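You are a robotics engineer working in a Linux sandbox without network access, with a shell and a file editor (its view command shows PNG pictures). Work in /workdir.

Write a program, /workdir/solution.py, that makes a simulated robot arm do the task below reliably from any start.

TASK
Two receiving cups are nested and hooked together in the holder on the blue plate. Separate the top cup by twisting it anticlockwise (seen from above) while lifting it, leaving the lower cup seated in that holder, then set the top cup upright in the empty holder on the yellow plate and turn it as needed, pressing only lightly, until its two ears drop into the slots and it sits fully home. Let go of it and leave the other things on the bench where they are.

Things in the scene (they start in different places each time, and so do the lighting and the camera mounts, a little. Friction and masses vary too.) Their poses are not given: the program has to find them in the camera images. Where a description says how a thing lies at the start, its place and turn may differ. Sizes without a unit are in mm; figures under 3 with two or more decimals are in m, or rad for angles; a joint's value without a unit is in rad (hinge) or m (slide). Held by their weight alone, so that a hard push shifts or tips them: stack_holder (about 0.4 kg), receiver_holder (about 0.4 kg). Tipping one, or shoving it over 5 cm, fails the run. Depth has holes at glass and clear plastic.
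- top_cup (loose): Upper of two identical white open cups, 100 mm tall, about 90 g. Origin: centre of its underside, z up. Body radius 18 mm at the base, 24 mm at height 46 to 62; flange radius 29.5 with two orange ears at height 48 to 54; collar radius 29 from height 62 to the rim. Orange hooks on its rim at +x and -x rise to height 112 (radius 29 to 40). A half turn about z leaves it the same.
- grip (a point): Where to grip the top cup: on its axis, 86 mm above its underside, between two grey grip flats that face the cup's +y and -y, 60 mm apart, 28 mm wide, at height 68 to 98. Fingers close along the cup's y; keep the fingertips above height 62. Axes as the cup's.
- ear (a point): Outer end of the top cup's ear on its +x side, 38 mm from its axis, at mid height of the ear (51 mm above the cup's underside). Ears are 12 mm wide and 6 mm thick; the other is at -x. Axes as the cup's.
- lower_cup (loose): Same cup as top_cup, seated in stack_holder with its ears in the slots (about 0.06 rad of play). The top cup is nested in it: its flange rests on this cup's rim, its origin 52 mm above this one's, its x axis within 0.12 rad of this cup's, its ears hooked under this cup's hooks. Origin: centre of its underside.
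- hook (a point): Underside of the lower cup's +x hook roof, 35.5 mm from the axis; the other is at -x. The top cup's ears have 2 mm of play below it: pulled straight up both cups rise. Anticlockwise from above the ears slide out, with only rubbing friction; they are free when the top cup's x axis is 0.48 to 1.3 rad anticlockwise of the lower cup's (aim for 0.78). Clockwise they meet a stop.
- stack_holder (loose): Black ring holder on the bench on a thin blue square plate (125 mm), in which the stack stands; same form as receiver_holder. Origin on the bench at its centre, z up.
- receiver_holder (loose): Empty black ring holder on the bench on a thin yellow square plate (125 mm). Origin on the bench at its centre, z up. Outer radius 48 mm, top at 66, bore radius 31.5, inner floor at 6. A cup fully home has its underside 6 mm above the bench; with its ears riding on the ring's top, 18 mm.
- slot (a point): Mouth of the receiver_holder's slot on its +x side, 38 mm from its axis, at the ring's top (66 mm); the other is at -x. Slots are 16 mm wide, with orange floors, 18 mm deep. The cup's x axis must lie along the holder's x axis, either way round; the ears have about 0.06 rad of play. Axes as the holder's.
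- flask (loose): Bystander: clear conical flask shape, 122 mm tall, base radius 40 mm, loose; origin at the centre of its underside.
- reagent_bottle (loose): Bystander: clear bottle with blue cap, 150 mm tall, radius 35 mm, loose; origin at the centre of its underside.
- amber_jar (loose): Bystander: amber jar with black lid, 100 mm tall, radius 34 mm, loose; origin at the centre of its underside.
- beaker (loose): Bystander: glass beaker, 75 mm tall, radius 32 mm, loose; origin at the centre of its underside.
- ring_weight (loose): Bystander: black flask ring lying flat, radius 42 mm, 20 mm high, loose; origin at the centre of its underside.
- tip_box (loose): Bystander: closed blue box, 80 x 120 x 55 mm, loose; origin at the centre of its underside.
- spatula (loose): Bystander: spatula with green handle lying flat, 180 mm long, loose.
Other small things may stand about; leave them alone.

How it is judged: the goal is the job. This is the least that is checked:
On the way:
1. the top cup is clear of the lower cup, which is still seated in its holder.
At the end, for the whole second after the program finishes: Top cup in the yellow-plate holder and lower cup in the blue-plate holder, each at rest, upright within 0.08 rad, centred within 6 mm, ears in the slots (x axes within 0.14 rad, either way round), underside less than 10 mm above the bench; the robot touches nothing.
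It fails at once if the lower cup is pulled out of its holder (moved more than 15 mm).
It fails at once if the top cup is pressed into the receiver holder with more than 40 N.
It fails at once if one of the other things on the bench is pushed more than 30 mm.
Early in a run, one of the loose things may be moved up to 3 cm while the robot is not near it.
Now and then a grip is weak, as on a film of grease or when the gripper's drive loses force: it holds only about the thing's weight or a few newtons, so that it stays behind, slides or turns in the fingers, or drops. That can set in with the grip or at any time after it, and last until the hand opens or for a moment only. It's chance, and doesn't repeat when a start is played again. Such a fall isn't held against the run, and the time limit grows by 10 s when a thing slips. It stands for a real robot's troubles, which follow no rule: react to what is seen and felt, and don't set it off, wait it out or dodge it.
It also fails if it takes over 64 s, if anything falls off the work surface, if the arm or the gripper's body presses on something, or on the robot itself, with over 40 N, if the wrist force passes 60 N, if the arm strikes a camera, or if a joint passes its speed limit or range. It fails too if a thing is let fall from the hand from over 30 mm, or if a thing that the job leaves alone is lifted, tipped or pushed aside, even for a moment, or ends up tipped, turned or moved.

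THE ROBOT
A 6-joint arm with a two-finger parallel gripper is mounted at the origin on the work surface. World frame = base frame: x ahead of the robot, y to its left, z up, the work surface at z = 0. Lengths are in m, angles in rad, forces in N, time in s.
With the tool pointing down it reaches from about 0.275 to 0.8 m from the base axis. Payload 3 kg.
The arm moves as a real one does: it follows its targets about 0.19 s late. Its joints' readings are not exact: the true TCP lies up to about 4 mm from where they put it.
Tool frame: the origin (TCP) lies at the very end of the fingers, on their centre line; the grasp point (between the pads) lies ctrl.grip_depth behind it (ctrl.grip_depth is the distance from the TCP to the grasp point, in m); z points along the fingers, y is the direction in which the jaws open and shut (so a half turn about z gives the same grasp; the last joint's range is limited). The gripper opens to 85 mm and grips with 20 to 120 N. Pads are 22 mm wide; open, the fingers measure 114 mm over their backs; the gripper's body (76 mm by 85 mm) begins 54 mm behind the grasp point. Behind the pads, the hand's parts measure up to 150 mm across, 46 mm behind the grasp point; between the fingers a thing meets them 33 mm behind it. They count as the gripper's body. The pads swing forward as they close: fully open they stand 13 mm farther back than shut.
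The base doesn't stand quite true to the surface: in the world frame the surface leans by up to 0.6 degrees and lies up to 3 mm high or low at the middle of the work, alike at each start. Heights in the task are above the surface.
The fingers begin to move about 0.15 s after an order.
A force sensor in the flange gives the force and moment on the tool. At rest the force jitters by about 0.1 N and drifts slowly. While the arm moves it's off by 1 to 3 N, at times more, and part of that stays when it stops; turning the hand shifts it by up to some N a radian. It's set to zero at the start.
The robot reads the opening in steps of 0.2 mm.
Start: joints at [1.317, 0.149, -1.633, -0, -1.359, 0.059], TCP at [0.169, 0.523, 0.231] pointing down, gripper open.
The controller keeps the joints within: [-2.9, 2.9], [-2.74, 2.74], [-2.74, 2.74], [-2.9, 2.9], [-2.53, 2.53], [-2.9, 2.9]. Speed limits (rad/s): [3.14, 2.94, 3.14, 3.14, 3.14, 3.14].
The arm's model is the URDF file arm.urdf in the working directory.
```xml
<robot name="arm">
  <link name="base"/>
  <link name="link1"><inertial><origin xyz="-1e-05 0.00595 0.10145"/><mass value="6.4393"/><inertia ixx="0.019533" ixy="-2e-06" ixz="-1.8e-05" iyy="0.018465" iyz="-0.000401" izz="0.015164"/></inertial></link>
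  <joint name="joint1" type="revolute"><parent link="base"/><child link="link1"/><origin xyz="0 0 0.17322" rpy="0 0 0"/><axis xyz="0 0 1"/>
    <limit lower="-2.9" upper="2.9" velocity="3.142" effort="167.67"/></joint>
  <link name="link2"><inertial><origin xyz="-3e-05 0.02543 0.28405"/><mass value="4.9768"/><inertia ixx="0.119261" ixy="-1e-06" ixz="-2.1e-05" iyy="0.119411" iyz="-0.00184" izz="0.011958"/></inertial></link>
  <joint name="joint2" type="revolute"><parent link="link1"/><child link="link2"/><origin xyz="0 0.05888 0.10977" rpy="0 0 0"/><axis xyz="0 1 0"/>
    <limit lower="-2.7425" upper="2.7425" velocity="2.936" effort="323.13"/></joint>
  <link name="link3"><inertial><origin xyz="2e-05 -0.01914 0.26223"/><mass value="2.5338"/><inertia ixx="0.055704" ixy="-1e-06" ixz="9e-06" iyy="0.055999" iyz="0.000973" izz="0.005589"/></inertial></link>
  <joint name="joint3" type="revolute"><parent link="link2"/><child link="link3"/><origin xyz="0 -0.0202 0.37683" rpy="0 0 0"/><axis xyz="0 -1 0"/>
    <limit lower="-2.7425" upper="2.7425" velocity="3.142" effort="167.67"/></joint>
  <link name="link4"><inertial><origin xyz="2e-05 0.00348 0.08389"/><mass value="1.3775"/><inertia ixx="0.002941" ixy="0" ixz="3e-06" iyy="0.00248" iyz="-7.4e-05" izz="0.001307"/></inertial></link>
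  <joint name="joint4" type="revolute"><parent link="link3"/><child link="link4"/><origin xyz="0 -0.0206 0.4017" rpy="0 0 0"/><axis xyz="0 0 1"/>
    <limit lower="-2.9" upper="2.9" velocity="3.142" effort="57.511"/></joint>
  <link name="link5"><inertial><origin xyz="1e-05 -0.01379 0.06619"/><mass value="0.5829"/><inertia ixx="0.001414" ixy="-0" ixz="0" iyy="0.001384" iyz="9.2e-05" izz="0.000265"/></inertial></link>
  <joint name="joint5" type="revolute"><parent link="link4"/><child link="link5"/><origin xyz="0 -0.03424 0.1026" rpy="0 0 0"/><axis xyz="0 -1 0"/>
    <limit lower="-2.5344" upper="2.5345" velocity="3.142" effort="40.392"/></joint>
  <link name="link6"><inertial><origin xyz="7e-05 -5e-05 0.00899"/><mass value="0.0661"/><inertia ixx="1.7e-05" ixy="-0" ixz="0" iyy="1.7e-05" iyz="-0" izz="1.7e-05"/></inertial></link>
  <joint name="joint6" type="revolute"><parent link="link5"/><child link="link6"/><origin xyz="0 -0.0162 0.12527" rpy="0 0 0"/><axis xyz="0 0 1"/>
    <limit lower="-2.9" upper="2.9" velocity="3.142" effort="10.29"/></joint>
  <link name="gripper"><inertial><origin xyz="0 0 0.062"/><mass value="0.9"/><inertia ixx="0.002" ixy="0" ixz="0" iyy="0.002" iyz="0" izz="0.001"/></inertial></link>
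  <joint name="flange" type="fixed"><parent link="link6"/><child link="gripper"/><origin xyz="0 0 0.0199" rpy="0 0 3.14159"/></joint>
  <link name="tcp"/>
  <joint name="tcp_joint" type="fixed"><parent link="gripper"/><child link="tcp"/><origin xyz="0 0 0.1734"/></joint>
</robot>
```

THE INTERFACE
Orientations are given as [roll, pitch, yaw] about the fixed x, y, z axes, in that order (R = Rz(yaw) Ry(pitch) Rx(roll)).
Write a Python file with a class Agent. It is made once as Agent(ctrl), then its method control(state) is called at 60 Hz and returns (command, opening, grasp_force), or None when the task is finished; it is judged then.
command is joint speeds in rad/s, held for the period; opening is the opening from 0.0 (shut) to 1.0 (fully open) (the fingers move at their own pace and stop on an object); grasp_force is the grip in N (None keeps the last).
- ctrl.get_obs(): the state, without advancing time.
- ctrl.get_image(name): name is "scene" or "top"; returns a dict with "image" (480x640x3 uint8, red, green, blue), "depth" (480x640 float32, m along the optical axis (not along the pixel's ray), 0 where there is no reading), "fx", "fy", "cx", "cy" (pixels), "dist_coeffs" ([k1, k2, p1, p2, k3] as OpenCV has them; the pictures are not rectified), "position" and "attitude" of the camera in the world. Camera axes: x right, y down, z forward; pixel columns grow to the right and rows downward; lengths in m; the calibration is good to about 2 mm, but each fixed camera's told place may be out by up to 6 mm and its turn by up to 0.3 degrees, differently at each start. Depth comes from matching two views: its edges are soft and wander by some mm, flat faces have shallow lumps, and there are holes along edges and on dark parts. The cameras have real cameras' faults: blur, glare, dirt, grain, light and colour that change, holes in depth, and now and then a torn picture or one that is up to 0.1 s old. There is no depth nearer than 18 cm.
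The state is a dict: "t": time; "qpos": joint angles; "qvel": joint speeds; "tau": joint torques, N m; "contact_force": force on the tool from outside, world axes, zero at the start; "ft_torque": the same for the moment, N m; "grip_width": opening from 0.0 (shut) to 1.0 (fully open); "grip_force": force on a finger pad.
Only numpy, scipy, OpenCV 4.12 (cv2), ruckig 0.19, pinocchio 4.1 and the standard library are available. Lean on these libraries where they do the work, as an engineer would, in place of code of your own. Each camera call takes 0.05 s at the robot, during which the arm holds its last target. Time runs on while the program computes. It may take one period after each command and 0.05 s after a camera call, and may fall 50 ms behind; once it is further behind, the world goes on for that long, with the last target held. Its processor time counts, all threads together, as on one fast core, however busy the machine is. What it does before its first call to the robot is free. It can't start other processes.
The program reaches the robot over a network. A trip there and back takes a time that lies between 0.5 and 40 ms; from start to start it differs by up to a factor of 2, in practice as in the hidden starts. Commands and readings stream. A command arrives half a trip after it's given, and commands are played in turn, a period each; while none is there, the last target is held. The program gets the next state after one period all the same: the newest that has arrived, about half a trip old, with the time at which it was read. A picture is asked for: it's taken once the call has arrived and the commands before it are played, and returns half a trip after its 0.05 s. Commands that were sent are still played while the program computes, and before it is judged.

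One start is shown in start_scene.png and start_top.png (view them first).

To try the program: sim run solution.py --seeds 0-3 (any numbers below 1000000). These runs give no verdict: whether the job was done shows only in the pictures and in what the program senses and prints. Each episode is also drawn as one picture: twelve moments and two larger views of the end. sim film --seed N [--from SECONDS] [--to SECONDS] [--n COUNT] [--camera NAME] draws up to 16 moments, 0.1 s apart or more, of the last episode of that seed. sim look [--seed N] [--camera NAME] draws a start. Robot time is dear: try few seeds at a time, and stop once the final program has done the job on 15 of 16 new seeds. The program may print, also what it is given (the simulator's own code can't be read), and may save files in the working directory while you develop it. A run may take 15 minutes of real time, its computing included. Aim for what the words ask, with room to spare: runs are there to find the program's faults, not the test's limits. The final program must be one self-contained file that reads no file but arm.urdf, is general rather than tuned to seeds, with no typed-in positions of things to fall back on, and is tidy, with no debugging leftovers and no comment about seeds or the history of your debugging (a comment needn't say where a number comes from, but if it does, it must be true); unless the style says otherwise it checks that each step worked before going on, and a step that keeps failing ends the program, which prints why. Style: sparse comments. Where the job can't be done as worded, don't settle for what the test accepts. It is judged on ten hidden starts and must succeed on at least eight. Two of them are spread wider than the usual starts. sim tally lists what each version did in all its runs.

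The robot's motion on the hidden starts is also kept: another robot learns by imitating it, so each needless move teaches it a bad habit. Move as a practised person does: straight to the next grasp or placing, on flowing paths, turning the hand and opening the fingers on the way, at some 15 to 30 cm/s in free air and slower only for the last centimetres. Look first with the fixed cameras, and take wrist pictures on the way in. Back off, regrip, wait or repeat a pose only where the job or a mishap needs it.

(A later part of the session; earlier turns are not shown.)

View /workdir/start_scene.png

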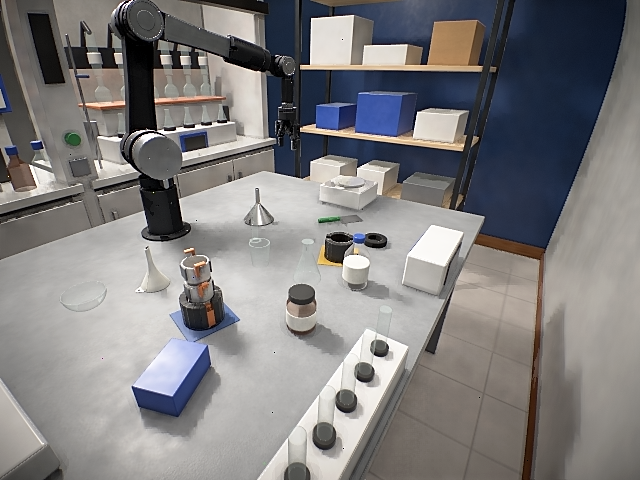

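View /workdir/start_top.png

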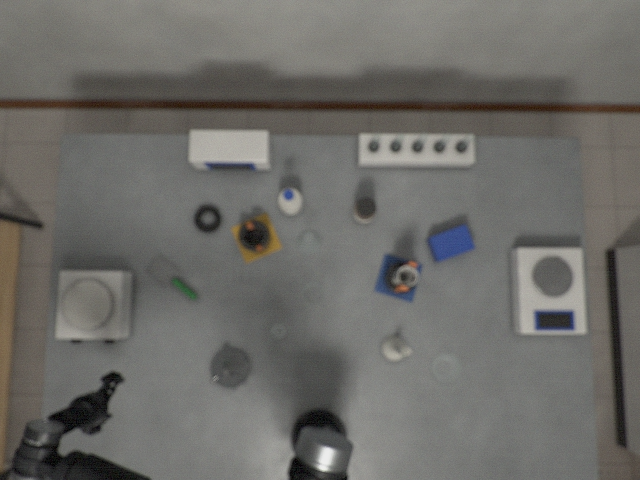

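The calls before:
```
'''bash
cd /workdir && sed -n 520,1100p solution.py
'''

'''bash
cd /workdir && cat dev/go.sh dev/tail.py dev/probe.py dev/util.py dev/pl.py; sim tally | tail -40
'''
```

```text
        ears = abs(miss[..., :2] @ self.ear_play) + 35 * MM * abs(miss[..., 2])
        return (np.hypot(miss[..., 0], miss[..., 1]) < 1.9 * MM) & (ears < 2.1 * MM)

    def blocked(self, at, contact):
        """Learn from a place where the cup was stopped, and from the side on which it touched."""
        miss = at[:2] - self.guesses[:, :2]
        agrees = miss @ contact / (np.linalg.norm(miss, axis=1) * 15 * MM)
        self.weights *= np.where(self.passes(at), 0.03, 1.0) * (0.2 + 1 / (1 + np.exp(-2 * agrees)))

    def swept(self, at, direction, distance):
        """For each step of a slide, the guesses that would have let the cup in by then."""
        steps = np.linspace(0, distance, 16)
        return steps, np.logical_or.accumulate(self.passes(at + np.outer(steps, np.append(direction, 0))))

    def slid(self, at, direction, distance):
        self.weights *= np.where(self.swept(at, direction, distance)[1][-1], 0.03, 1.0)

    def best_slide(self, at, direction):
        """How far to slide along a direction or against it; zero if neither is likely to do."""
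        steps, passed = max((self.swept(at, direction, reach) for reach in (9 * MM, -9 * MM)),
                            key=lambda slide: slide[1][-1] @ self.weights)
        chances = passed @ self.weights / self.weights.sum()
        return steps[np.argmax(chances > 0.93 * chances[-1])] if chances[-1] > 0.33 else 0.0

    def best_place(self):
        picks = np.searchsorted(np.cumsum(self.weights), np.linspace(0.01, 0.99, 80) * self.weights.sum())
        covered = self.passes(self.guesses[picks]) * self.weights
        best = covered[np.argmax(covered.sum(1))]
        return best @ self.guesses / best.sum()


# ---- Motion ----

class Axes:
    """Jerk-limited motion of some coordinates toward a goal that may change at any time."""

    def __init__(self, start, acceleration):
        n = len(start)
        self.generator, self.input, self.output = Ruckig(n, DT), InputParameter(n), OutputParameter(n)
        self.input.max_acceleration, self.input.max_jerk = [acceleration] * n, [8 * acceleration] * n
        self.jump(start)

    def jump(self, position):
        self.at = np.array(position, float)
        self.input.current_position = self.at.tolist()
        self.input.current_velocity = self.input.current_acceleration = [0.0] * len(self.at)
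        self.go(self.at, 0.1)

    def go(self, goal, speed=None):
        """Speed is a number, or a function of the position."""
        self.goal, self.done = np.array(goal, float), False
        self.input.target_position = self.goal.tolist()
        self.speed = speed or self.speed
        self.share = abs(self.goal - self.at).max() / self.left if self.left else 1.0

    def brake(self):
        velocity = np.array(self.input.current_velocity)
        self.go(self.at + velocity * (0.07 + np.linalg.norm(velocity) / self.input.max_acceleration[0] / 2))

    @property
    def left(self):
        return np.linalg.norm(self.goal - self.at)

    def step(self):
        speed = self.speed(self.at[0]) if callable(self.speed) else self.speed
        self.input.max_velocity = [speed * self.share] * len(self.at)
        self.done = self.generator.update(self.input, self.output) == Result.Finished
        self.output.pass_to_input(self.input)
        self.at = np.array(self.output.new_position)


class Arm:
    INNER_RADIUS, WRIST_RANGE = 0.33, 2.7
    BASE_FRICTION, BASE_STIFFNESS = 11.7, 2400.0  # N m and N m/rad, from logged torques

    def __init__(self, grip_depth):
        self.model = pin.buildModelFromUrdf("arm.urdf")
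        self.data, self.frame = self.model.createData(), self.model.getFrameId("tcp")
        self.tool = pose((0, 0, -grip_depth), roll=np.pi)

    def start(self, q):
        self.q = np.array(q, float)
        hand = self.hand(q)
        roll, pitch, yaw = pin.rpy.matrixToRpy(hand[:3, :3])
        self.xy, self.z = Axes(hand[:2, 3], 0.8), Axes(hand[2:3, 3], 0.7)
        self.yaw, self.tilt = Axes([yaw], 5.0), Axes([pitch, roll], 3.0)
        self.axes = self.xy, self.z, self.yaw, self.tilt
        self.lead, self.lead_sent, self.lead_kept = 0.0, 0.0, 0.0

    def hand(self, q):
        pin.framesForwardKinematics(self.model, self.data, np.asarray(q))
        return FROM_BASE @ self.data.oMf[self.frame].homogeneous @ np.linalg.inv(self.tool)

    def nearest_yaw(self, yaw, xy):
        """Of the yaws a half turn apart, the one that asks least of the last joint and leaves room to twist."""
        bearing = np.arctan2(xy[1], xy[0])
        wrist = wrap(bearing - yaw) + np.pi * np.arange(-1, 2)
        out_of_range = np.maximum(abs(wrist), abs(wrist - TWIST)) > self.WRIST_RANGE
        return bearing - wrist[np.argmin(abs(wrist - self.q[5]) + 100 * out_of_range)]

    def velocity(self, q, speeds):
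        return pin.computeFrameJacobian(self.model, self.data, np.asarray(q), self.frame,
                                        pin.LOCAL_WORLD_ALIGNED)[:3] @ speeds

    def unstick(self, direction, torque, pressing):
        """Load the base joint up to its friction so that it starts at once. The servo's integrator takes the
        load over, except while the tool presses on something."""
        self.lead += (self.BASE_FRICTION * direction - torque) / self.BASE_STIFFNESS
        self.lead_kept = 1.0 if pressing else np.exp(-DT / 0.3)

    def brake(self):
        for axes in self.axes:
            axes.brake()

    @property
    def done(self):
        return all(axes.done for axes in self.axes)

    def step(self):
        for axes in self.axes:
            axes.step()
        xy, radius = self.xy.at, np.linalg.norm(self.xy.at)
        if radius < self.INNER_RADIUS:  # bend the path round the base
            xy = xy / radius * (self.INNER_RADIUS + 0.03 * np.expm1((radius - self.INNER_RADIUS) / 0.03))
        goal = BENCH @ pose((*xy, *self.z.at), *self.yaw.at, *self.tilt.at) @ self.tool
        q = self.q.copy()
        for _ in range(2):
            J = pin.computeFrameJacobian(self.model, self.data, q, self.frame, pin.LOCAL_WORLD_ALIGNED)
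            now = pin.updateFramePlacement(self.model, self.data, self.frame)
            error = np.concatenate([goal[:3, 3] - now.translation, pin.log3(goal[:3, :3] @ now.rotation.T)])
            q += J.T @ np.linalg.solve(J @ J.T + 1e-5 * np.eye(6), error)
        limit = self.model.upperPositionLimit - 0.05
        speeds = (np.clip(q, -limit, limit) - self.q) / DT
        speeds /= max(1.0, abs(speeds).max() / 2.4)
        self.q += speeds * DT
        speeds[0] += (self.lead - self.lead_sent) / DT
        self.lead, self.lead_sent = self.lead * self.lead_kept, self.lead
        return speeds


# ---- The job ----

class Agent:
    def __init__(self, ctrl):
        self.ctrl, self.arm = ctrl, Arm(ctrl.grip_depth)
        self.width, self.holding = OPENING, False
        self.wrenches, self.touch_force, self.touched = deque(maxlen=36), None, False
        self.job = self.run()

    def control(self, state):
        self.state, self.told, self.gap = state, self.arm.hand(state["qpos"]), state["grip_width"] * OPENING
        self.wrenches.append(np.concatenate([state["contact_force"], state["ft_torque"]]))
        self.feel()
        try:
            if self.holding and self.gap < self.width + 2 * MM:
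                self.job.throw(Mishap("the cup has slipped from the fingers"))
            else:
                next(self.job)
        except StopIteration:
            return None
        return self.arm.step(), self.width / OPENING, GRIP_FORCE

    def run(self):
        self.arm.start(self.state["qpos"])
        try:
            yield from self.survey()
            yield from self.transfer()
            print("The top cup is home in the receiver.")
        except Failure as failure:
            print(f"Stopped: {failure}.")
            self.arm.brake()
        yield from self.until(lambda: self.arm.done)

    def transfer(self):
        for attempt in range(5):
            try:
                cup, source = yield from (self.recover() if attempt else self.reach_stack())
                if source is self.receiver and cup[2, 3] < HOME + 4 * MM:
                    return
                yield from self.take(cup, source)
                yield from self.lift(source)
                yield from self.carry()
                yield from self.seat()
                yield from self.let_go()
                return (yield from self.check_home())
            except Mishap as mishap:
                print(f"At {self.state['t']:.1f} s: {mishap}.")
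                self.holding, self.touch_force = False, None
        raise Failure("too many mishaps")

    # -- Sensing --

    @staticmethod
    def until(condition, seconds=8.0):
        for _ in range(round(seconds / DT)):
            if condition():
                return True
            yield
        return False

    def wait(self, seconds):
        yield from self.until(lambda: False, seconds)

    def expect_touch(self, force):
        self.touch_force, self.touched = force, False

    def feel(self):
        """On the way down, stop at the first touch and take back the lead that the target has on the arm."""
        if self.touch_force:
            self.unloaded = np.median(self.wrenches, axis=0)
            if self.load(1)[2] > self.touch_force + 20 * abs(self.arm.z.input.current_velocity[0]):
                self.touch_force, self.touched = None, True
                self.arm.z.jump([self.told[2, 3] - 0.3 * MM])

    def load(self, periods):
        return np.mean(list(self.wrenches)[-periods:], axis=0) - self.unloaded

    def free(self):
        return self.load(2)[2] < 2.0

    def firm(self):
        return self.state["grip_force"] > 0.6 * GRIP_FORCE and abs(self.gap - 59.5 * MM) < 2 * MM

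    def cup_height(self):
        return self.belief.cup(self.told)[2, 3]

    def told_height(self, cup_height):
        return cup_height + GRIP_HEIGHT - self.belief.mean[2] - self.belief.mean[4]

    def nearest_holder(self, T):
        return min(self.stack, self.receiver, key=lambda holder: holder.distance(T))

    def hand_parts(self, told):
        return [(hand_mesh(min(self.gap, OPENING)), self.belief.hand(told))]

    def parts_in_air(self, told):
        return self.hand_parts(told) + ([(CUP, self.belief.cup(told))] if self.holding else [])

    def look(self, holder):
        """A scene picture, the hand's told pose in it, and how far that may be off for the picture's age."""
        told, shot = self.told, self.ctrl.get_image("scene")
        age_error = 0.025 * self.arm.velocity(self.state["qpos"], self.state["qvel"])
        yield
        return View(self.scene.without(holder.bias), shot), told, age_error

    def look_down(self):
        return View(self.top, self.ctrl.get_image("top"))

    def survey(self):
        for _ in range(4):
            try:
                return (yield from self.find_holders())
            except Mishap as mishap:
                print(f"Looking again: {mishap}.")
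                yield
        raise Failure("the holders can't be found")

    def find_holders(self):
        top_shot, scene_shot = self.ctrl.get_image("top"), self.ctrl.get_image("scene")
        self.top, self.scene = Camera(top_shot, 1.6), Camera(scene_shot, 0.68)
        self.first_view = view = View(self.top, top_shot)
        holders = []
        for (x, y, yaw), n in zip(view.plates(), (4, 3)):
            x, _, match = finish(view.fit_holder([x, y, yaw, yaw][:n], 3))
            window = self.top.window(holder_parts(x), 5)
            turned = x + np.pi / 2 * (np.arange(n) >= 2)
            if view.misfit(holder_parts(turned), window) < view.misfit(holder_parts(x), window):
                x, _, match = finish(view.fit_holder(turned, 1))
            holders.append(Holder(x))
        self.stack, self.receiver = holders
        self.belief = HandBelief(np.zeros(2))
        self.head_for(self.stack_cup())
        yield from self.compare_cameras(View(self.scene, scene_shot))

    def compare_cameras(self, view):
        """Measure the scene camera's bias at each holder, leaning on the other where one is badly seen."""
        biases, weights = [], []
        for holder, other in (self.stack, self.receiver), (self.receiver, self.stack):
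            x, covariance, holder.match = yield from view.fit_holder(holder.x, 9, holder_parts(other.x))
            biases.append(x[:2] - holder.x[:2])
            if holder.match < MIN_MATCH or np.linalg.norm(biases[-1]) > 22 * MM:
                holder.match, covariance = 0.0, np.eye(2)
            elif holder is self.stack:
                holder.x[3] = (holder.x[3] + x[3]) / 2
            weights.append(np.linalg.inv(9 * covariance[:2, :2] + np.eye(2) * (0.4 * MM) ** 2))
        if not (self.stack.match or self.receiver.match):
            raise Mishap("the scene camera doesn't confirm the holders")
        tie = np.eye(2) / (2.3 * MM) ** 2
        system = np.block([[weights[0] + tie, -tie], [-tie, weights[1] + tie]])
        solved = np.linalg.solve(system, np.concatenate([w @ b for w, b in zip(weights, biases)]))
        self.stack.bias, self.receiver.bias = solved[:2], solved[2:]
        self.belief = HandBelief(-self.stack.bias / 2)

    def follow(self, holder):
        """Look for a holder again. A move is believed once two pictures agree; a small change is camera bias."""
        previous = None
        for _ in range(3):
            view, told, _ = yield from self.look(holder)
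            x, covariance, match = yield from view.fit_holder(holder.x, 20, self.parts_in_air(told))
            change = x[:2] - holder.x[:2]
            if match < max(MIN_MATCH, 0.65 * holder.match):
                continue
            if np.linalg.norm(change) < 4 * MM:
                holder.bias = holder.bias + np.linalg.solve(np.eye(2) + covariance[:2, :2] / (0.5 * MM) ** 2, change)
                return
            if previous is not None and np.linalg.norm(x[:2] - previous[:2]) < 2.5 * MM:
                holder.x = x
                return
            previous = x

    def follow_from_above(self, holder, view):
        x, _, match = yield from view.fit_holder(holder.x[:3], 13, holder.parts()[1:])
        if match > MIN_MATCH and np.linalg.norm(x[:2] - holder.x[:2]) > MM:
            holder.x[:3] = x

    def sight_hand(self, holder, around):
        view, told, age_error = yield from self.look(holder)
        (shape, hand), = parts = self.hand_parts(told)
        middle = apply(hand, HAND_MIDDLE)
        across = view.camera.across(middle)
        shift, match = view.search(parts, 6)
        start = across @ view.camera.shifted(middle, shift, np.cross(*across))
        x, covariance = yield from view.fit(lambda x: [(shape, pose(x @ across) @ hand)], start, (MM, MM),
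                                            (5 * MM, 5 * MM), around)
        if match > 0.3 and np.linalg.norm(x) < 14 * MM:
            late = across @ age_error
            noise = 9 * covariance + np.diag([0.7 * MM, 1.5 * MM]) ** 2 + np.outer(late, late)
            self.belief.update(np.pad(across, ((0, 0), (0, 3))), x, noise)

    def sight_cup(self, holder):
        """Refine the belief from a picture of the cup in the hand; return the picture and the told pose."""
        view, told, age_error = yield from self.look(holder)
        (shape, hand), = self.hand_parts(told)
        grip = self.belief.cup(told) @ pose((0, 0, GRIP_HEIGHT))
        across, hand_across = view.camera.across(grip[:3, 3]), view.camera.across(apply(hand, HAND_MIDDLE))

        def cup(x):
            return pose(x[2:4] @ across) @ grip @ pose(pitch=x[4]) @ pose((0, 0, -GRIP_HEIGHT))

        starts = [np.array([0, 0, 0, slid * MM, 0]) for slid in (0, 6, 12, -6, -12, -18, -24)]
        best = yield from view.likeliest([cup(x) for x in starts], [(shape, hand), *holder.parts()])
        x, covariance = yield from view.fit(lambda x: [(shape, pose(x[:2] @ hand_across) @ hand), (CUP, cup(x))],
                                            starts[best], (MM, MM, MM, MM, 0.025), (5 * MM,) * 4 + (0.1,),
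                                            holder.parts())
        if np.linalg.norm(x[2:4] - x[:2] * (0, 1)) > 8 * MM or abs(x[3] - x[1]) > 4.5 * MM or abs(x[4]) > 0.08:
            print("The cup has shifted in the fingers.")
            self.belief.loosen([0, 0, 0, 2 * MM, 15 * MM, 0.15])
        rows = np.vstack([np.pad(hand_across, ((0, 0), (0, 3))), across @ self.belief.cup_rows(told), np.eye(6)[5]])
        late = np.concatenate([hand_across @ age_error, across @ age_error, [0]])
        noise = 9 * covariance + np.diag([0.7 * MM, 1.5 * MM, 0.4 * MM, 0.5 * MM, 0.02]) ** 2 + np.outer(late, late)
        self.belief.update(rows, x, noise)
        return view, told

    # -- Steering --

    def steer(self, position, yaw, pitch, speed):
        """Send everything but the height to a true pose of the hand; return the told height of that pose."""
        told = position - self.belief.mean[:3]
        seconds = max(np.linalg.norm(told[:2] - self.arm.xy.at) / speed, 0.4)
        self.arm.xy.go(told[:2], speed)
        self.arm.yaw.go([yaw], np.clip(abs(yaw - self.arm.yaw.at[0]) / seconds, 0.3, 1.6))
        self.arm.tilt.go([pitch, 0], 0.8)
        return told[2]

    def aim(self, hand, speed):
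        yaw = self.arm.nearest_yaw(yaw_of(hand), hand[:2, 3])
        return self.steer(hand[:3, 3], yaw, pitch_of(hand) * np.cos(yaw - yaw_of(hand)), speed)

    def aim_cup(self, speed, nudge=np.zeros(3)):
        """Steer so that the cup's flange and ears come above the receiver's opening."""
        xy = self.receiver.x[:2] + nudge[:2]
        xy -= OUTWARD_CREEP * xy / np.linalg.norm(xy)
        cup = pose((*xy, RIDING), self.arm.nearest_yaw(self.receiver.x[2] + nudge[2], xy))
        self.aim(cup @ np.linalg.inv(self.belief.in_hand()), speed)

    def round_base(self):
        x, y = self.told[:2, 3]
        return np.array([-y, x]) / np.hypot(x, y)

    def start_at_once(self):
        way = (self.arm.xy.goal - self.told[:2, 3]) @ self.round_base()
        if abs(way) > 0.5 * MM:
            self.arm.unstick(np.sign(way), self.state["tau"][0], pressing=False)

    def head_for(self, cup):
        height = max(self.aim(upright_grip(cup), TRAVEL_SPEED) + 55 * MM, SAFE_HEIGHT)
        seconds = self.arm.xy.left / TRAVEL_SPEED + 0.5
        self.arm.z.go([height], max(abs(height - self.arm.z.at[0]) / seconds, 0.01))

    # -- Steps --

    def stack_cup(self):
        return pose((*self.stack.x[:2], NESTED), self.stack.x[3])

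    def reach_stack(self):
        self.head_for(self.stack_cup())
        yield from self.until(lambda: self.arm.xy.left < 0.09)
        yield from self.follow(self.stack)
        return self.stack_cup(), self.stack

    def take(self, cup, source):
        grip, holder = upright_grip(cup), self.nearest_holder(cup)
        self.head_for(cup)
        yield from self.until(lambda: self.arm.xy.left < 6 * MM and self.arm.yaw.left < 0.1)
        height = self.aim(grip, 0.1)
        self.arm.z.go([height], lambda z: np.interp(z - height, (50 * MM, 80 * MM), (0.06, 0.18)))
        self.expect_touch(4.0)
        yield from self.until(lambda: self.touched or self.told[2, 3] < height + 46 * MM)
        yield from self.sight_hand(holder, [(SEATED_CUP, cup), *holder.parts()])
        self.aim(grip, 0.05)
        self.start_at_once()
        yield from self.until(lambda: self.arm.done)
        if self.touched:
            raise Mishap("a finger has met something above the grip")
        self.touch_force = None
        self.arm.z.go([height + 3 * MM], 0.01)  # the pads swing down as they close
        yield from self.close()
        self.view_at_grasp = self.look_down()
        if not (yield from self.until(self.firm, 0.5)):
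            raise Mishap("the grip is not firm on the flats")
        self.holding, doubt = True, 10 if source is self.receiver else 1
        self.belief.new_grip(self.told[:3, 0] @ cup[:3, 2], 0.01 * doubt)
        self.belief.rests_at(self.told, cup[2, 3], 0.2 * MM * doubt)
        if source is self.stack:
            self.arm.yaw.go(self.arm.yaw.at + wrap(self.stack.x[2] + TWIST - self.arm.yaw.at), 1.3)
        yield from self.sight_cup(holder)

    def close(self):
        for self.width in np.linspace(76 * MM, 50 * MM, 26):
            yield

    def lift(self, source):
        """Lift as the twist frees the ears, gently at first."""
        yield from self.until(lambda: self.arm.yaw.left < TWIST - UNHOOKED)
        start, top = self.told[2, 3], RIDING + 30 * MM if source is self.receiver else CARRY
        self.arm.z.go([self.told_height(top)], lambda z: np.interp(z - start, (6 * MM, 27 * MM), (0.03, 0.2)))
        yield from self.until(lambda: self.told[2, 3] > start + MM or not self.firm())
        if not self.firm():
            self.arm.z.jump([self.told[2, 3]])
            raise Mishap("the grip has gone slack")
        if source is self.stack:
            yield from self.follow_from_above(self.receiver, self.view_at_grasp)
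        yield from self.until(lambda: self.arm.z.at[0] >= self.told_height(min(top - MM, 128 * MM)))
        if source is self.stack:
            view, told, _ = yield from self.look(self.stack)
            lifted = self.stack.cup(max(self.belief.cup(told)[2, 3] - NESTED + HOME, RIDING))
            if (yield from view.likeliest([self.stack.cup(HOME), lifted], self.stack.parts()[:1] + self.parts_in_air(told))):
                raise Failure("the lower cup has come along")

    def carry(self):
        self.aim_cup(TRAVEL_SPEED)
        self.belief.loosen([1.6 * MM, 1.6 * MM, 0.15 * MM, 0.3 * MM, 0.1 * MM, 0.005])
        yield from self.until(lambda: self.arm.xy.left < 0.06)
        self.arm.z.go([min(self.told_height(90 * MM), self.arm.z.goal[0])], 0.16)
        yield from self.follow(self.receiver)
        self.aim_cup(TRAVEL_SPEED)
        yield from self.until(lambda: self.arm.xy.left < 5 * MM and self.arm.yaw.left < 0.2)

    def lower(self, height):
        """Lower the cup, slowest where the ring's top or the floor may be met."""
        heights = np.array([7.5, 9.5, 14, 15.3, 20, 22, 38, 50, 80, 110]) * MM
        speeds = np.array([6, 22, 22, 7, 7, 16, 22, 80, 140, 180]) * MM

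        def pace(target):
            return np.interp([target - self.told_height(0), self.cup_height() - 1.7 * MM], heights, speeds).min()

        self.arm.z.go([self.told_height(height)], pace)

    def seat(self):
        search = SlotSearch(self.receiver.x[2], self.scene.across(self.receiver.cup(RIDING)[:3, 3])[0, :2])
        self.expect_touch(RING_TOUCH)
        self.lower(RIDING + 2 * MM)
        yield from self.until(lambda: self.touched or self.cup_height() < 41 * MM)
        yield from self.sight_cup(self.receiver)
        if not self.touched:
            self.aim_cup(0.03)
            self.start_at_once()
        for _ in range(10):
            if not self.touched:
                yield from self.press_home()
            if self.cup_height() < RIDING - 6 * MM:
                return
            yield from self.realign(search)
        raise Failure("the ears don't find the slots")

    def press_home(self):
        self.lower(HOME - 4 * MM)
        yield from self.until(lambda: self.touched or self.cup_height() < RIDING - 7 * MM)
        if not self.touched:
            self.touch_force = FLOOR_TOUCH
            yield from self.until(lambda: self.touched or self.arm.z.done)
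        self.touch_force = None

    def realign(self, search):
        """The cup rests on the ring: look, then slide it in or shift it to the likeliest place not yet tried."""
        if (yield from self.drops_in(0.12)):
            return
        load = self.load(4)
        if abs(self.cup_height() - RIDING) < 2 * MM:
            self.belief.rests_at(self.told, RIDING - 0.3 * MM, 0.7 * MM)
        view, told = yield from self.sight_cup(self.receiver)
        if self.cup_height() < RIDING - 6 * MM or (yield from self.drops_in(DT)):
            return
        if search.weights.min() < 1:  # an earlier try may have dragged the holder
            x, _, match = yield from view.fit_holder(self.receiver.x, 3, self.parts_in_air(told))
            if match > MIN_MATCH and np.linalg.norm(x[:2] - self.receiver.x[:2]) > 1.5 * MM:
                self.receiver.x[:2] = x[:2]
        flange = self.belief.cup(told) @ pose((0, 0, 48 * MM))
        at = np.append(flange[:2, 3] - self.receiver.x[:2], wrap(yaw_of(flange) - self.receiver.x[2]))
        lever = SENSOR_HEIGHT + told[2, 3] - flange[2, 3]
        search.blocked(at, np.array([-load[4] - lever * load[0], load[3] - lever * load[1]]) / max(load[2], 3.0))
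        distance = search.best_slide(at, self.round_base())
        if distance and abs(self.cup_height() - RIDING) < 3 * MM and flange[2, 2] > 0.999:
            search.slid(at, self.round_base(), (yield from self.slide(distance)))
        else:
            yield from self.shift(search.best_place())

    def slide(self, distance):
        """Slide the cup on the ring until it drops in, by the base joint alone, which keeps the height."""
        start, target, sign = self.told[:2, 3], self.arm.xy.at, np.sign(distance)
        direction = sign * self.round_base()

        def gone():
            return (self.told[:2, 3] - start) @ direction

        self.arm.unstick(sign, self.state["tau"][0], pressing=True)
        self.arm.xy.go(target + direction * (abs(distance) + 4 * MM), 0.007)
        yield from self.until(lambda: self.free() or gone() > abs(distance) or np.linalg.norm(self.load(2)[:3]) > 18, 2.5)
        self.arm.lead = 0.0
        self.arm.xy.jump(target + direction * (gone() + 0.7 * MM))
        yield from self.drops_in(0.25)
        return sign * gone()

    def drops_in(self, seconds):
        if (yield from self.until(self.free, seconds)):
            self.wrenches.extend([self.unloaded] * self.wrenches.maxlen)
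            self.expect_touch(RING_TOUCH)
        return not self.touched

    def shift(self, place):
        start = self.told[2, 3]
        self.arm.z.go([start + 22 * MM], 0.035)  # joint friction holds the arm until its target is well ahead
        yield from self.until(lambda: self.told[2, 3] > start + 0.7 * MM, 1.5)
        self.aim_cup(0.03, place)
        self.start_at_once()
        self.lower(RIDING + 3 * MM)
        yield from self.wait(0.3)
        self.expect_touch(RING_TOUCH)
        yield from self.until(lambda: self.touched or self.arm.done)

    def let_go(self):
        self.holding, self.width = False, 76 * MM
        if not (yield from self.until(lambda: self.gap > 73 * MM or self.state["grip_force"] < 1, 1.0)):
            raise Failure("the fingers don't open")
        self.arm.z.go([self.told[2, 3] + 65 * MM], 0.15)

    def check_home(self):
        yield from self.until(lambda: self.arm.z.done)
        view, told, _ = yield from self.look(self.receiver)
        around = self.receiver.parts() + self.hand_parts(told)
        riding = yield from view.likeliest([self.receiver.cup(HOME), self.receiver.cup(RIDING)], around)
        if riding or not self.touched:
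            raise Mishap("the cup may not be home")

    # -- After a mishap --

    def recover(self):
        """Find the top cup and have it upright; return its pose and its holder, if it is in one."""
        lost_at = self.told
        self.arm.brake()
        self.width = OPENING
        yield from self.until(lambda: self.gap > 66 * MM, 1.0)
        self.arm.z.go([max(self.arm.z.at[0], SAFE_HEIGHT)], 0.15)
        yield from self.until(lambda: self.arm.done)
        self.arm.tilt.go([0, 0], 0.8)
        yield from self.wait(0.3)
        holder = self.nearest_holder(lost_at)
        heights = (NESTED, NESTED + 12 * MM) if holder is self.stack else (HOME, RIDING)
        view, told, _ = yield from self.look(holder)
        if holder.distance(lost_at) < 0.12 and not view.sees_past(holder.cup(heights[0] + 82 * MM)[:3, 3]):
            return (yield from self.find_in(holder, heights, view, self.hand_parts(told))), holder
```

```text
cd /workdir; cat solution.py $2 dev/tail.py > dev/logged.py; sim run dev/logged.py --seeds $1


import pickle, glob, time, sys
_A=Agent
class _Ctrl:
    def __init__(s,c,a): s.c=c;s.a=a;s.grip_depth=c.grip_depth
    def get_image(s,n):
        d=s.c.get_image(n);s.a.shots.append(dict(d,name=n,T=s.a.told,w=s.a.state['grip_width'],tag=s.a.tag(),t=s.a.state['t']));return d
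class Agent(_A):
    def __init__(s,ctrl):
        s.shots=[];s.log=[];s.ev=[];super().__init__(_Ctrl(ctrl,s))
        s.fn='/workdir/data/run_%d.pkl'%(time.time()*1e6%1e12);s.saved=False
        global _ME;_ME=s
    def tag(s):
        g=s.job;n=[]
        while g is not None and hasattr(g,'gi_code'):
            if g.gi_code.co_name not in('until','wait','likeliest','fit_holder','run','transfer','fit','look'): n.append(g.gi_code.co_name)
            if g.gi_running: return s.log[-1]['tag'] if s.log else ''
            g=g.gi_yieldfrom
        return n[-1] if n else ''
    def save(s):
        pickle.dump(dict(log=s.log,shots=s.shots,ev=s.ev),open(s.fn,'wb'))
    def control(s,st):
        t0=time.process_time();was=s.touched
        try: r=super().control(st)
        except Exception: s.save();raise
        if s.touched and not was: print('  touch t %.2f cup z %.1f'%(st['t'],s.cup_height()*1e3), s.told[:3,3].round(4))
        a=s.arm;s.log.append(dict(st,x=np.r_[a.xy.at,a.z.at,a.yaw.at],qc=a.q.copy(),T=s.told,op=s.width/OPENING,tag=s.tag(),cpu=time.process_time()-t0,mean=s.belief.mean.copy() if hasattr(s,'belief') else np.zeros(6)))
        if r is None or (np.linalg.norm(st['contact_force'])>33 and not s.saved):
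            s.save();s.saved=True
        if r is None:
            print(' ',s.fn,'stack',s.stack.x.round(3),'recv',s.receiver.x.round(3),'bias',(s.stack.bias*1e3).round(1),(s.receiver.bias*1e3).round(1),'match %.2f %.2f'%(s.stack.match,s.receiver.match),'cpu>16ms',sum(l['cpu']>.0167 for l in s.log))
        return r
_u=HandBelief.update
def _upd(b,rows,inn,noise):
    _u(b,rows,inn,noise);np.set_printoptions(suppress=True,linewidth=200)
    _ME.ev.append(dict(t=_ME.state['t'],rows=rows,inn=inn,noise=noise,mean=b.mean.copy(),nshot=len(_ME.shots)-1))
    if VERBOSE: print('  t %.2f inn'%_ME.state['t'],(np.atleast_1d(inn)*1e3).round(1),'sd',(np.sqrt(np.diag(np.atleast_2d(noise)))*1e3).round(1),'->',(b.mean*1e3).round(1))
HandBelief.update=_upd
VERBOSE=False

def _spy(cls,name):
    f=getattr(cls,name)
    def g(s,*a):
        r=f(s,*a);print('   t %.2f'%_ME.state['t'],name,*[np.round(np.array(x)*1e3,1) for x in a],'->',None if r is None else np.round(np.array(r)*1e3,1));return r
    setattr(cls,name,g)
for _n in('blocked','slid','best_slide','best_place'): _spy(SlotSearch,_n)
_fh=View.fit_holder
def _fh2(s,start,reach,around=()):
    x,c,m=yield from _fh(s,start,reach,around)
    if VERBOSE and _ME.state['t']>1: print('  t %.2f holder'%_ME.state['t'],'top' if s.camera.blur>1 else 'scene',((x-start)*1e3).round(1),'match %.2f'%m)
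    return x,c,m
View.fit_holder=_fh2


_P=Agent
class Agent(_P):
    def feel(self):
        if self.feeling:
            push = self.forces[-1][2] - self.base if hasattr(self,'base') else 0
            if push > 8:
                self.feeling, self.touch = False, self.told
                self.arm.z.jump(self.told[2, 3] + 1.5 * MM)
    def avg(self,n):
        W=[]
        for _ in range(n):
            W.append(np.r_[self.state['contact_force'],self.state['ft_torque']]);yield
        return np.mean(W,0)
    def seat(self):
        ground = self.told_height(0.0)
        self.arm.z.go(ground + 24*MM, lambda z: np.interp(z - ground, (.03,.11), (.03,.2)))
        yield from self.until(lambda: self.arm.done)
        yield from self.until(lambda: False,.4)
        yield from self.sight_cup(self.receiver)
        c,s=np.cos(self.receiver.x[2]),np.sin(self.receiver.x[2]);R=np.array([[c,-s],[s,c]])
        for dx,dy,da in [(0,0,0),(-1,0,0),(-2,0,0),(-3.5,0,0),(0,-1,0),(0,-2,0),(0,-3.5,0),(1,0,0),(2,0,0),(3.5,0,0),(0,1,0),(0,2,0),(0,3.5,0),(0,0,.04),(0,0,-.04),(0,0,.09),(0,0,0)]:
            if self.state['t']>58: break
            self.aim_cup(0.03,(*(R@(dx,dy)*MM),da))
            self.arm.z.go(ground+13.5*MM,lambda z: np.interp(z - ground, (.02,.022), (.007,.01)))
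            yield from self.until(lambda: self.told[2,3]<ground+20.8*MM)
            w0=yield from self.avg(12)
            self.base=w0[2];self.feeling,self.touch=True,None
            yield from self.until(lambda: self.touch is not None or self.told[2,3]<ground+15.5*MM,2)
            self.feeling=False
            yield from self.avg(4)
            w=(yield from self.avg(10))-w0
            cup=self.belief.cup(self.told)
            print('try',dx,dy,da,'at',(R.T@(cup[:2,3]-self.receiver.x[:2])*1e3).round(1),'z %.1f'%(cup[2,3]*1e3),'BLOCK' if self.touch is not None else 'in','F',(R.T@w[:2]).round(2),w[2].round(1),'M',(R.T@w[3:5]).round(3),w[5].round(3))
            yield from self.look(self.receiver)
            self.arm.z.go(ground+26*MM,.05)
            yield from self.until(lambda: self.told[2,3]>ground+20*MM)
        raise Failure('probe over')
import sys,pickle,glob,os;sys.path.insert(0,'/workdir');sys.path.insert(0,'/workdir/dev')
from solution import *
np.set_printoptions(precision=2,suppress=True,linewidth=200)
def last(k=1): return sorted(glob.glob('/workdir/data/run_*.pkl'),key=os.path.getmtime)[-k]
def load(fn): return pickle.load(open(fn,'rb'))
def panel(view,parts,size=440,window=None,allparts=None):
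    cam=view.camera;u0,v0,w,h=window=window or cam.window(parts,6)
    s=size/max(w,h);sz=(int(w*s),int(h*s))
    c2=copy.copy(cam);c2.focal=cam.focal*s;c2.centre=(cam.centre-(u0,v0)+.5)*s-.5;c2.blur=.1;c2.SUPERSAMPLE=1
    l=c2.render(allparts or parts,(0,0,*sz)).argmax(0)
    a=cv2.resize((255*(view.image[v0:v0+h,u0:u0+w,::-1]/255.)**.75).astype(np.uint8),sz,interpolation=cv2.INTER_CUBIC)
    b=a.copy();b[(l!=np.roll(l,1,0))|(l!=np.roll(l,1,1))]=(0,255,0)
    out=np.zeros((size,size*2,3),np.uint8)
    for i,im in enumerate((a,b)): out[:sz[1],i*size:i*size+sz[0]]=im
    return out
def grid(ims,n,name='pics/z.png'):
    ims=ims+[ims[0]*0]*(-len(ims)%n);cv2.imwrite(name,np.vstack([np.hstack(ims[i:i+n]) for i in range(0,len(ims),n)]))
import sys,pickle;sys.path.insert(0,'dev')
from plot import *
D=pickle.load(open(sys.argv[1],'rb'));L=D['log']
if len(sys.argv)>2: L=[l for l in L if float(sys.argv[2])<l['t']<float(sys.argv[3])]
g=lambda k:np.array([l[k] for l in L]);t=g('t')
m=[(b['t'],b['tag']) for a,b in zip(L,L[1:]) if a['tag']!=b['tag']]
P=g('T')[:,:3,3]
plot(t,[('z',np.c_[P[:,2],g('x')[:,2]]*1e3),('err',np.clip((P-g('x')[:,:3])*1e3,-3,3)),('F',g('contact_force')),('M',g('ft_torque')),('w',np.c_[g('grip_width'),g('op')].clip(.6,1)*85),('gf',g('grip_force')),('speed',np.linalg.norm(np.gradient(cv2.blur(P,(1,5)),t+np.arange(len(t))*1e-6,axis=0),axis=1).clip(0,.5))],'pics/p.png',m)
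version 1, dev/snap.py: 1 runs, on seeds 0; peak wrist force 0 N, highest fall 0 mm, largest shift of a thing to be left alone 0 mm
version 2, dev/snap.py: 15 runs, on seeds 1-15; peak wrist force 0 N, highest fall 0 mm, largest shift of a thing to be left alone 0 mm
version 3, dev/exp.py: 1 runs, on seeds 1; peak wrist force 60 N, highest fall 0 mm, largest shift of a thing to be left alone 11 mm
version 4, dev/exp.py: 3 runs, on seeds 1,8,14; peak wrist force 61 N, highest fall 0 mm, largest shift of a thing to be left alone 3 mm
version 5, dev/exp.py: 1 runs, on seeds 1; peak wrist force 22 N, highest fall 0 mm, largest shift of a thing to be left alone 5 mm
version 6, dev/logged.py: 1 runs, on seeds 8; peak wrist force 13 N, highest fall 0 mm, largest shift of a thing to be left alone 6 mm
version 7, dev/logged.py: 1 runs, on seeds 8; peak wrist force 26 N, highest fall 0 mm, largest shift of a thing to be left alone 6 mm
version 8, dev/logged.py: 13 runs, on seeds 2-7,9-15; peak wrist force 17 N, highest fall 0 mm, largest shift of a thing to be left alone 6 mm
version 9, dev/logged.py: 3 runs, on seeds 7-9; peak wrist force 14 N, highest fall 0 mm, largest shift of a thing to be left alone 7 mm
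version 10, dev/logged.py: 3 runs, on seeds 7-9; peak wrist force 14 N, highest fall 0 mm, largest shift of a thing to be left alone 5 mm
version 11, dev/logged.py: 2 runs, on seeds 7,14; peak wrist force 18 N, highest fall 0 mm, largest shift of a thing to be left alone 6 mm
version 12, dev/logged.py: 6 runs, on seeds 16-21; peak wrist force 15 N, highest fall 0 mm, largest shift of a thing to be left alone 4 mm
The program as it stands hasn't run.
```

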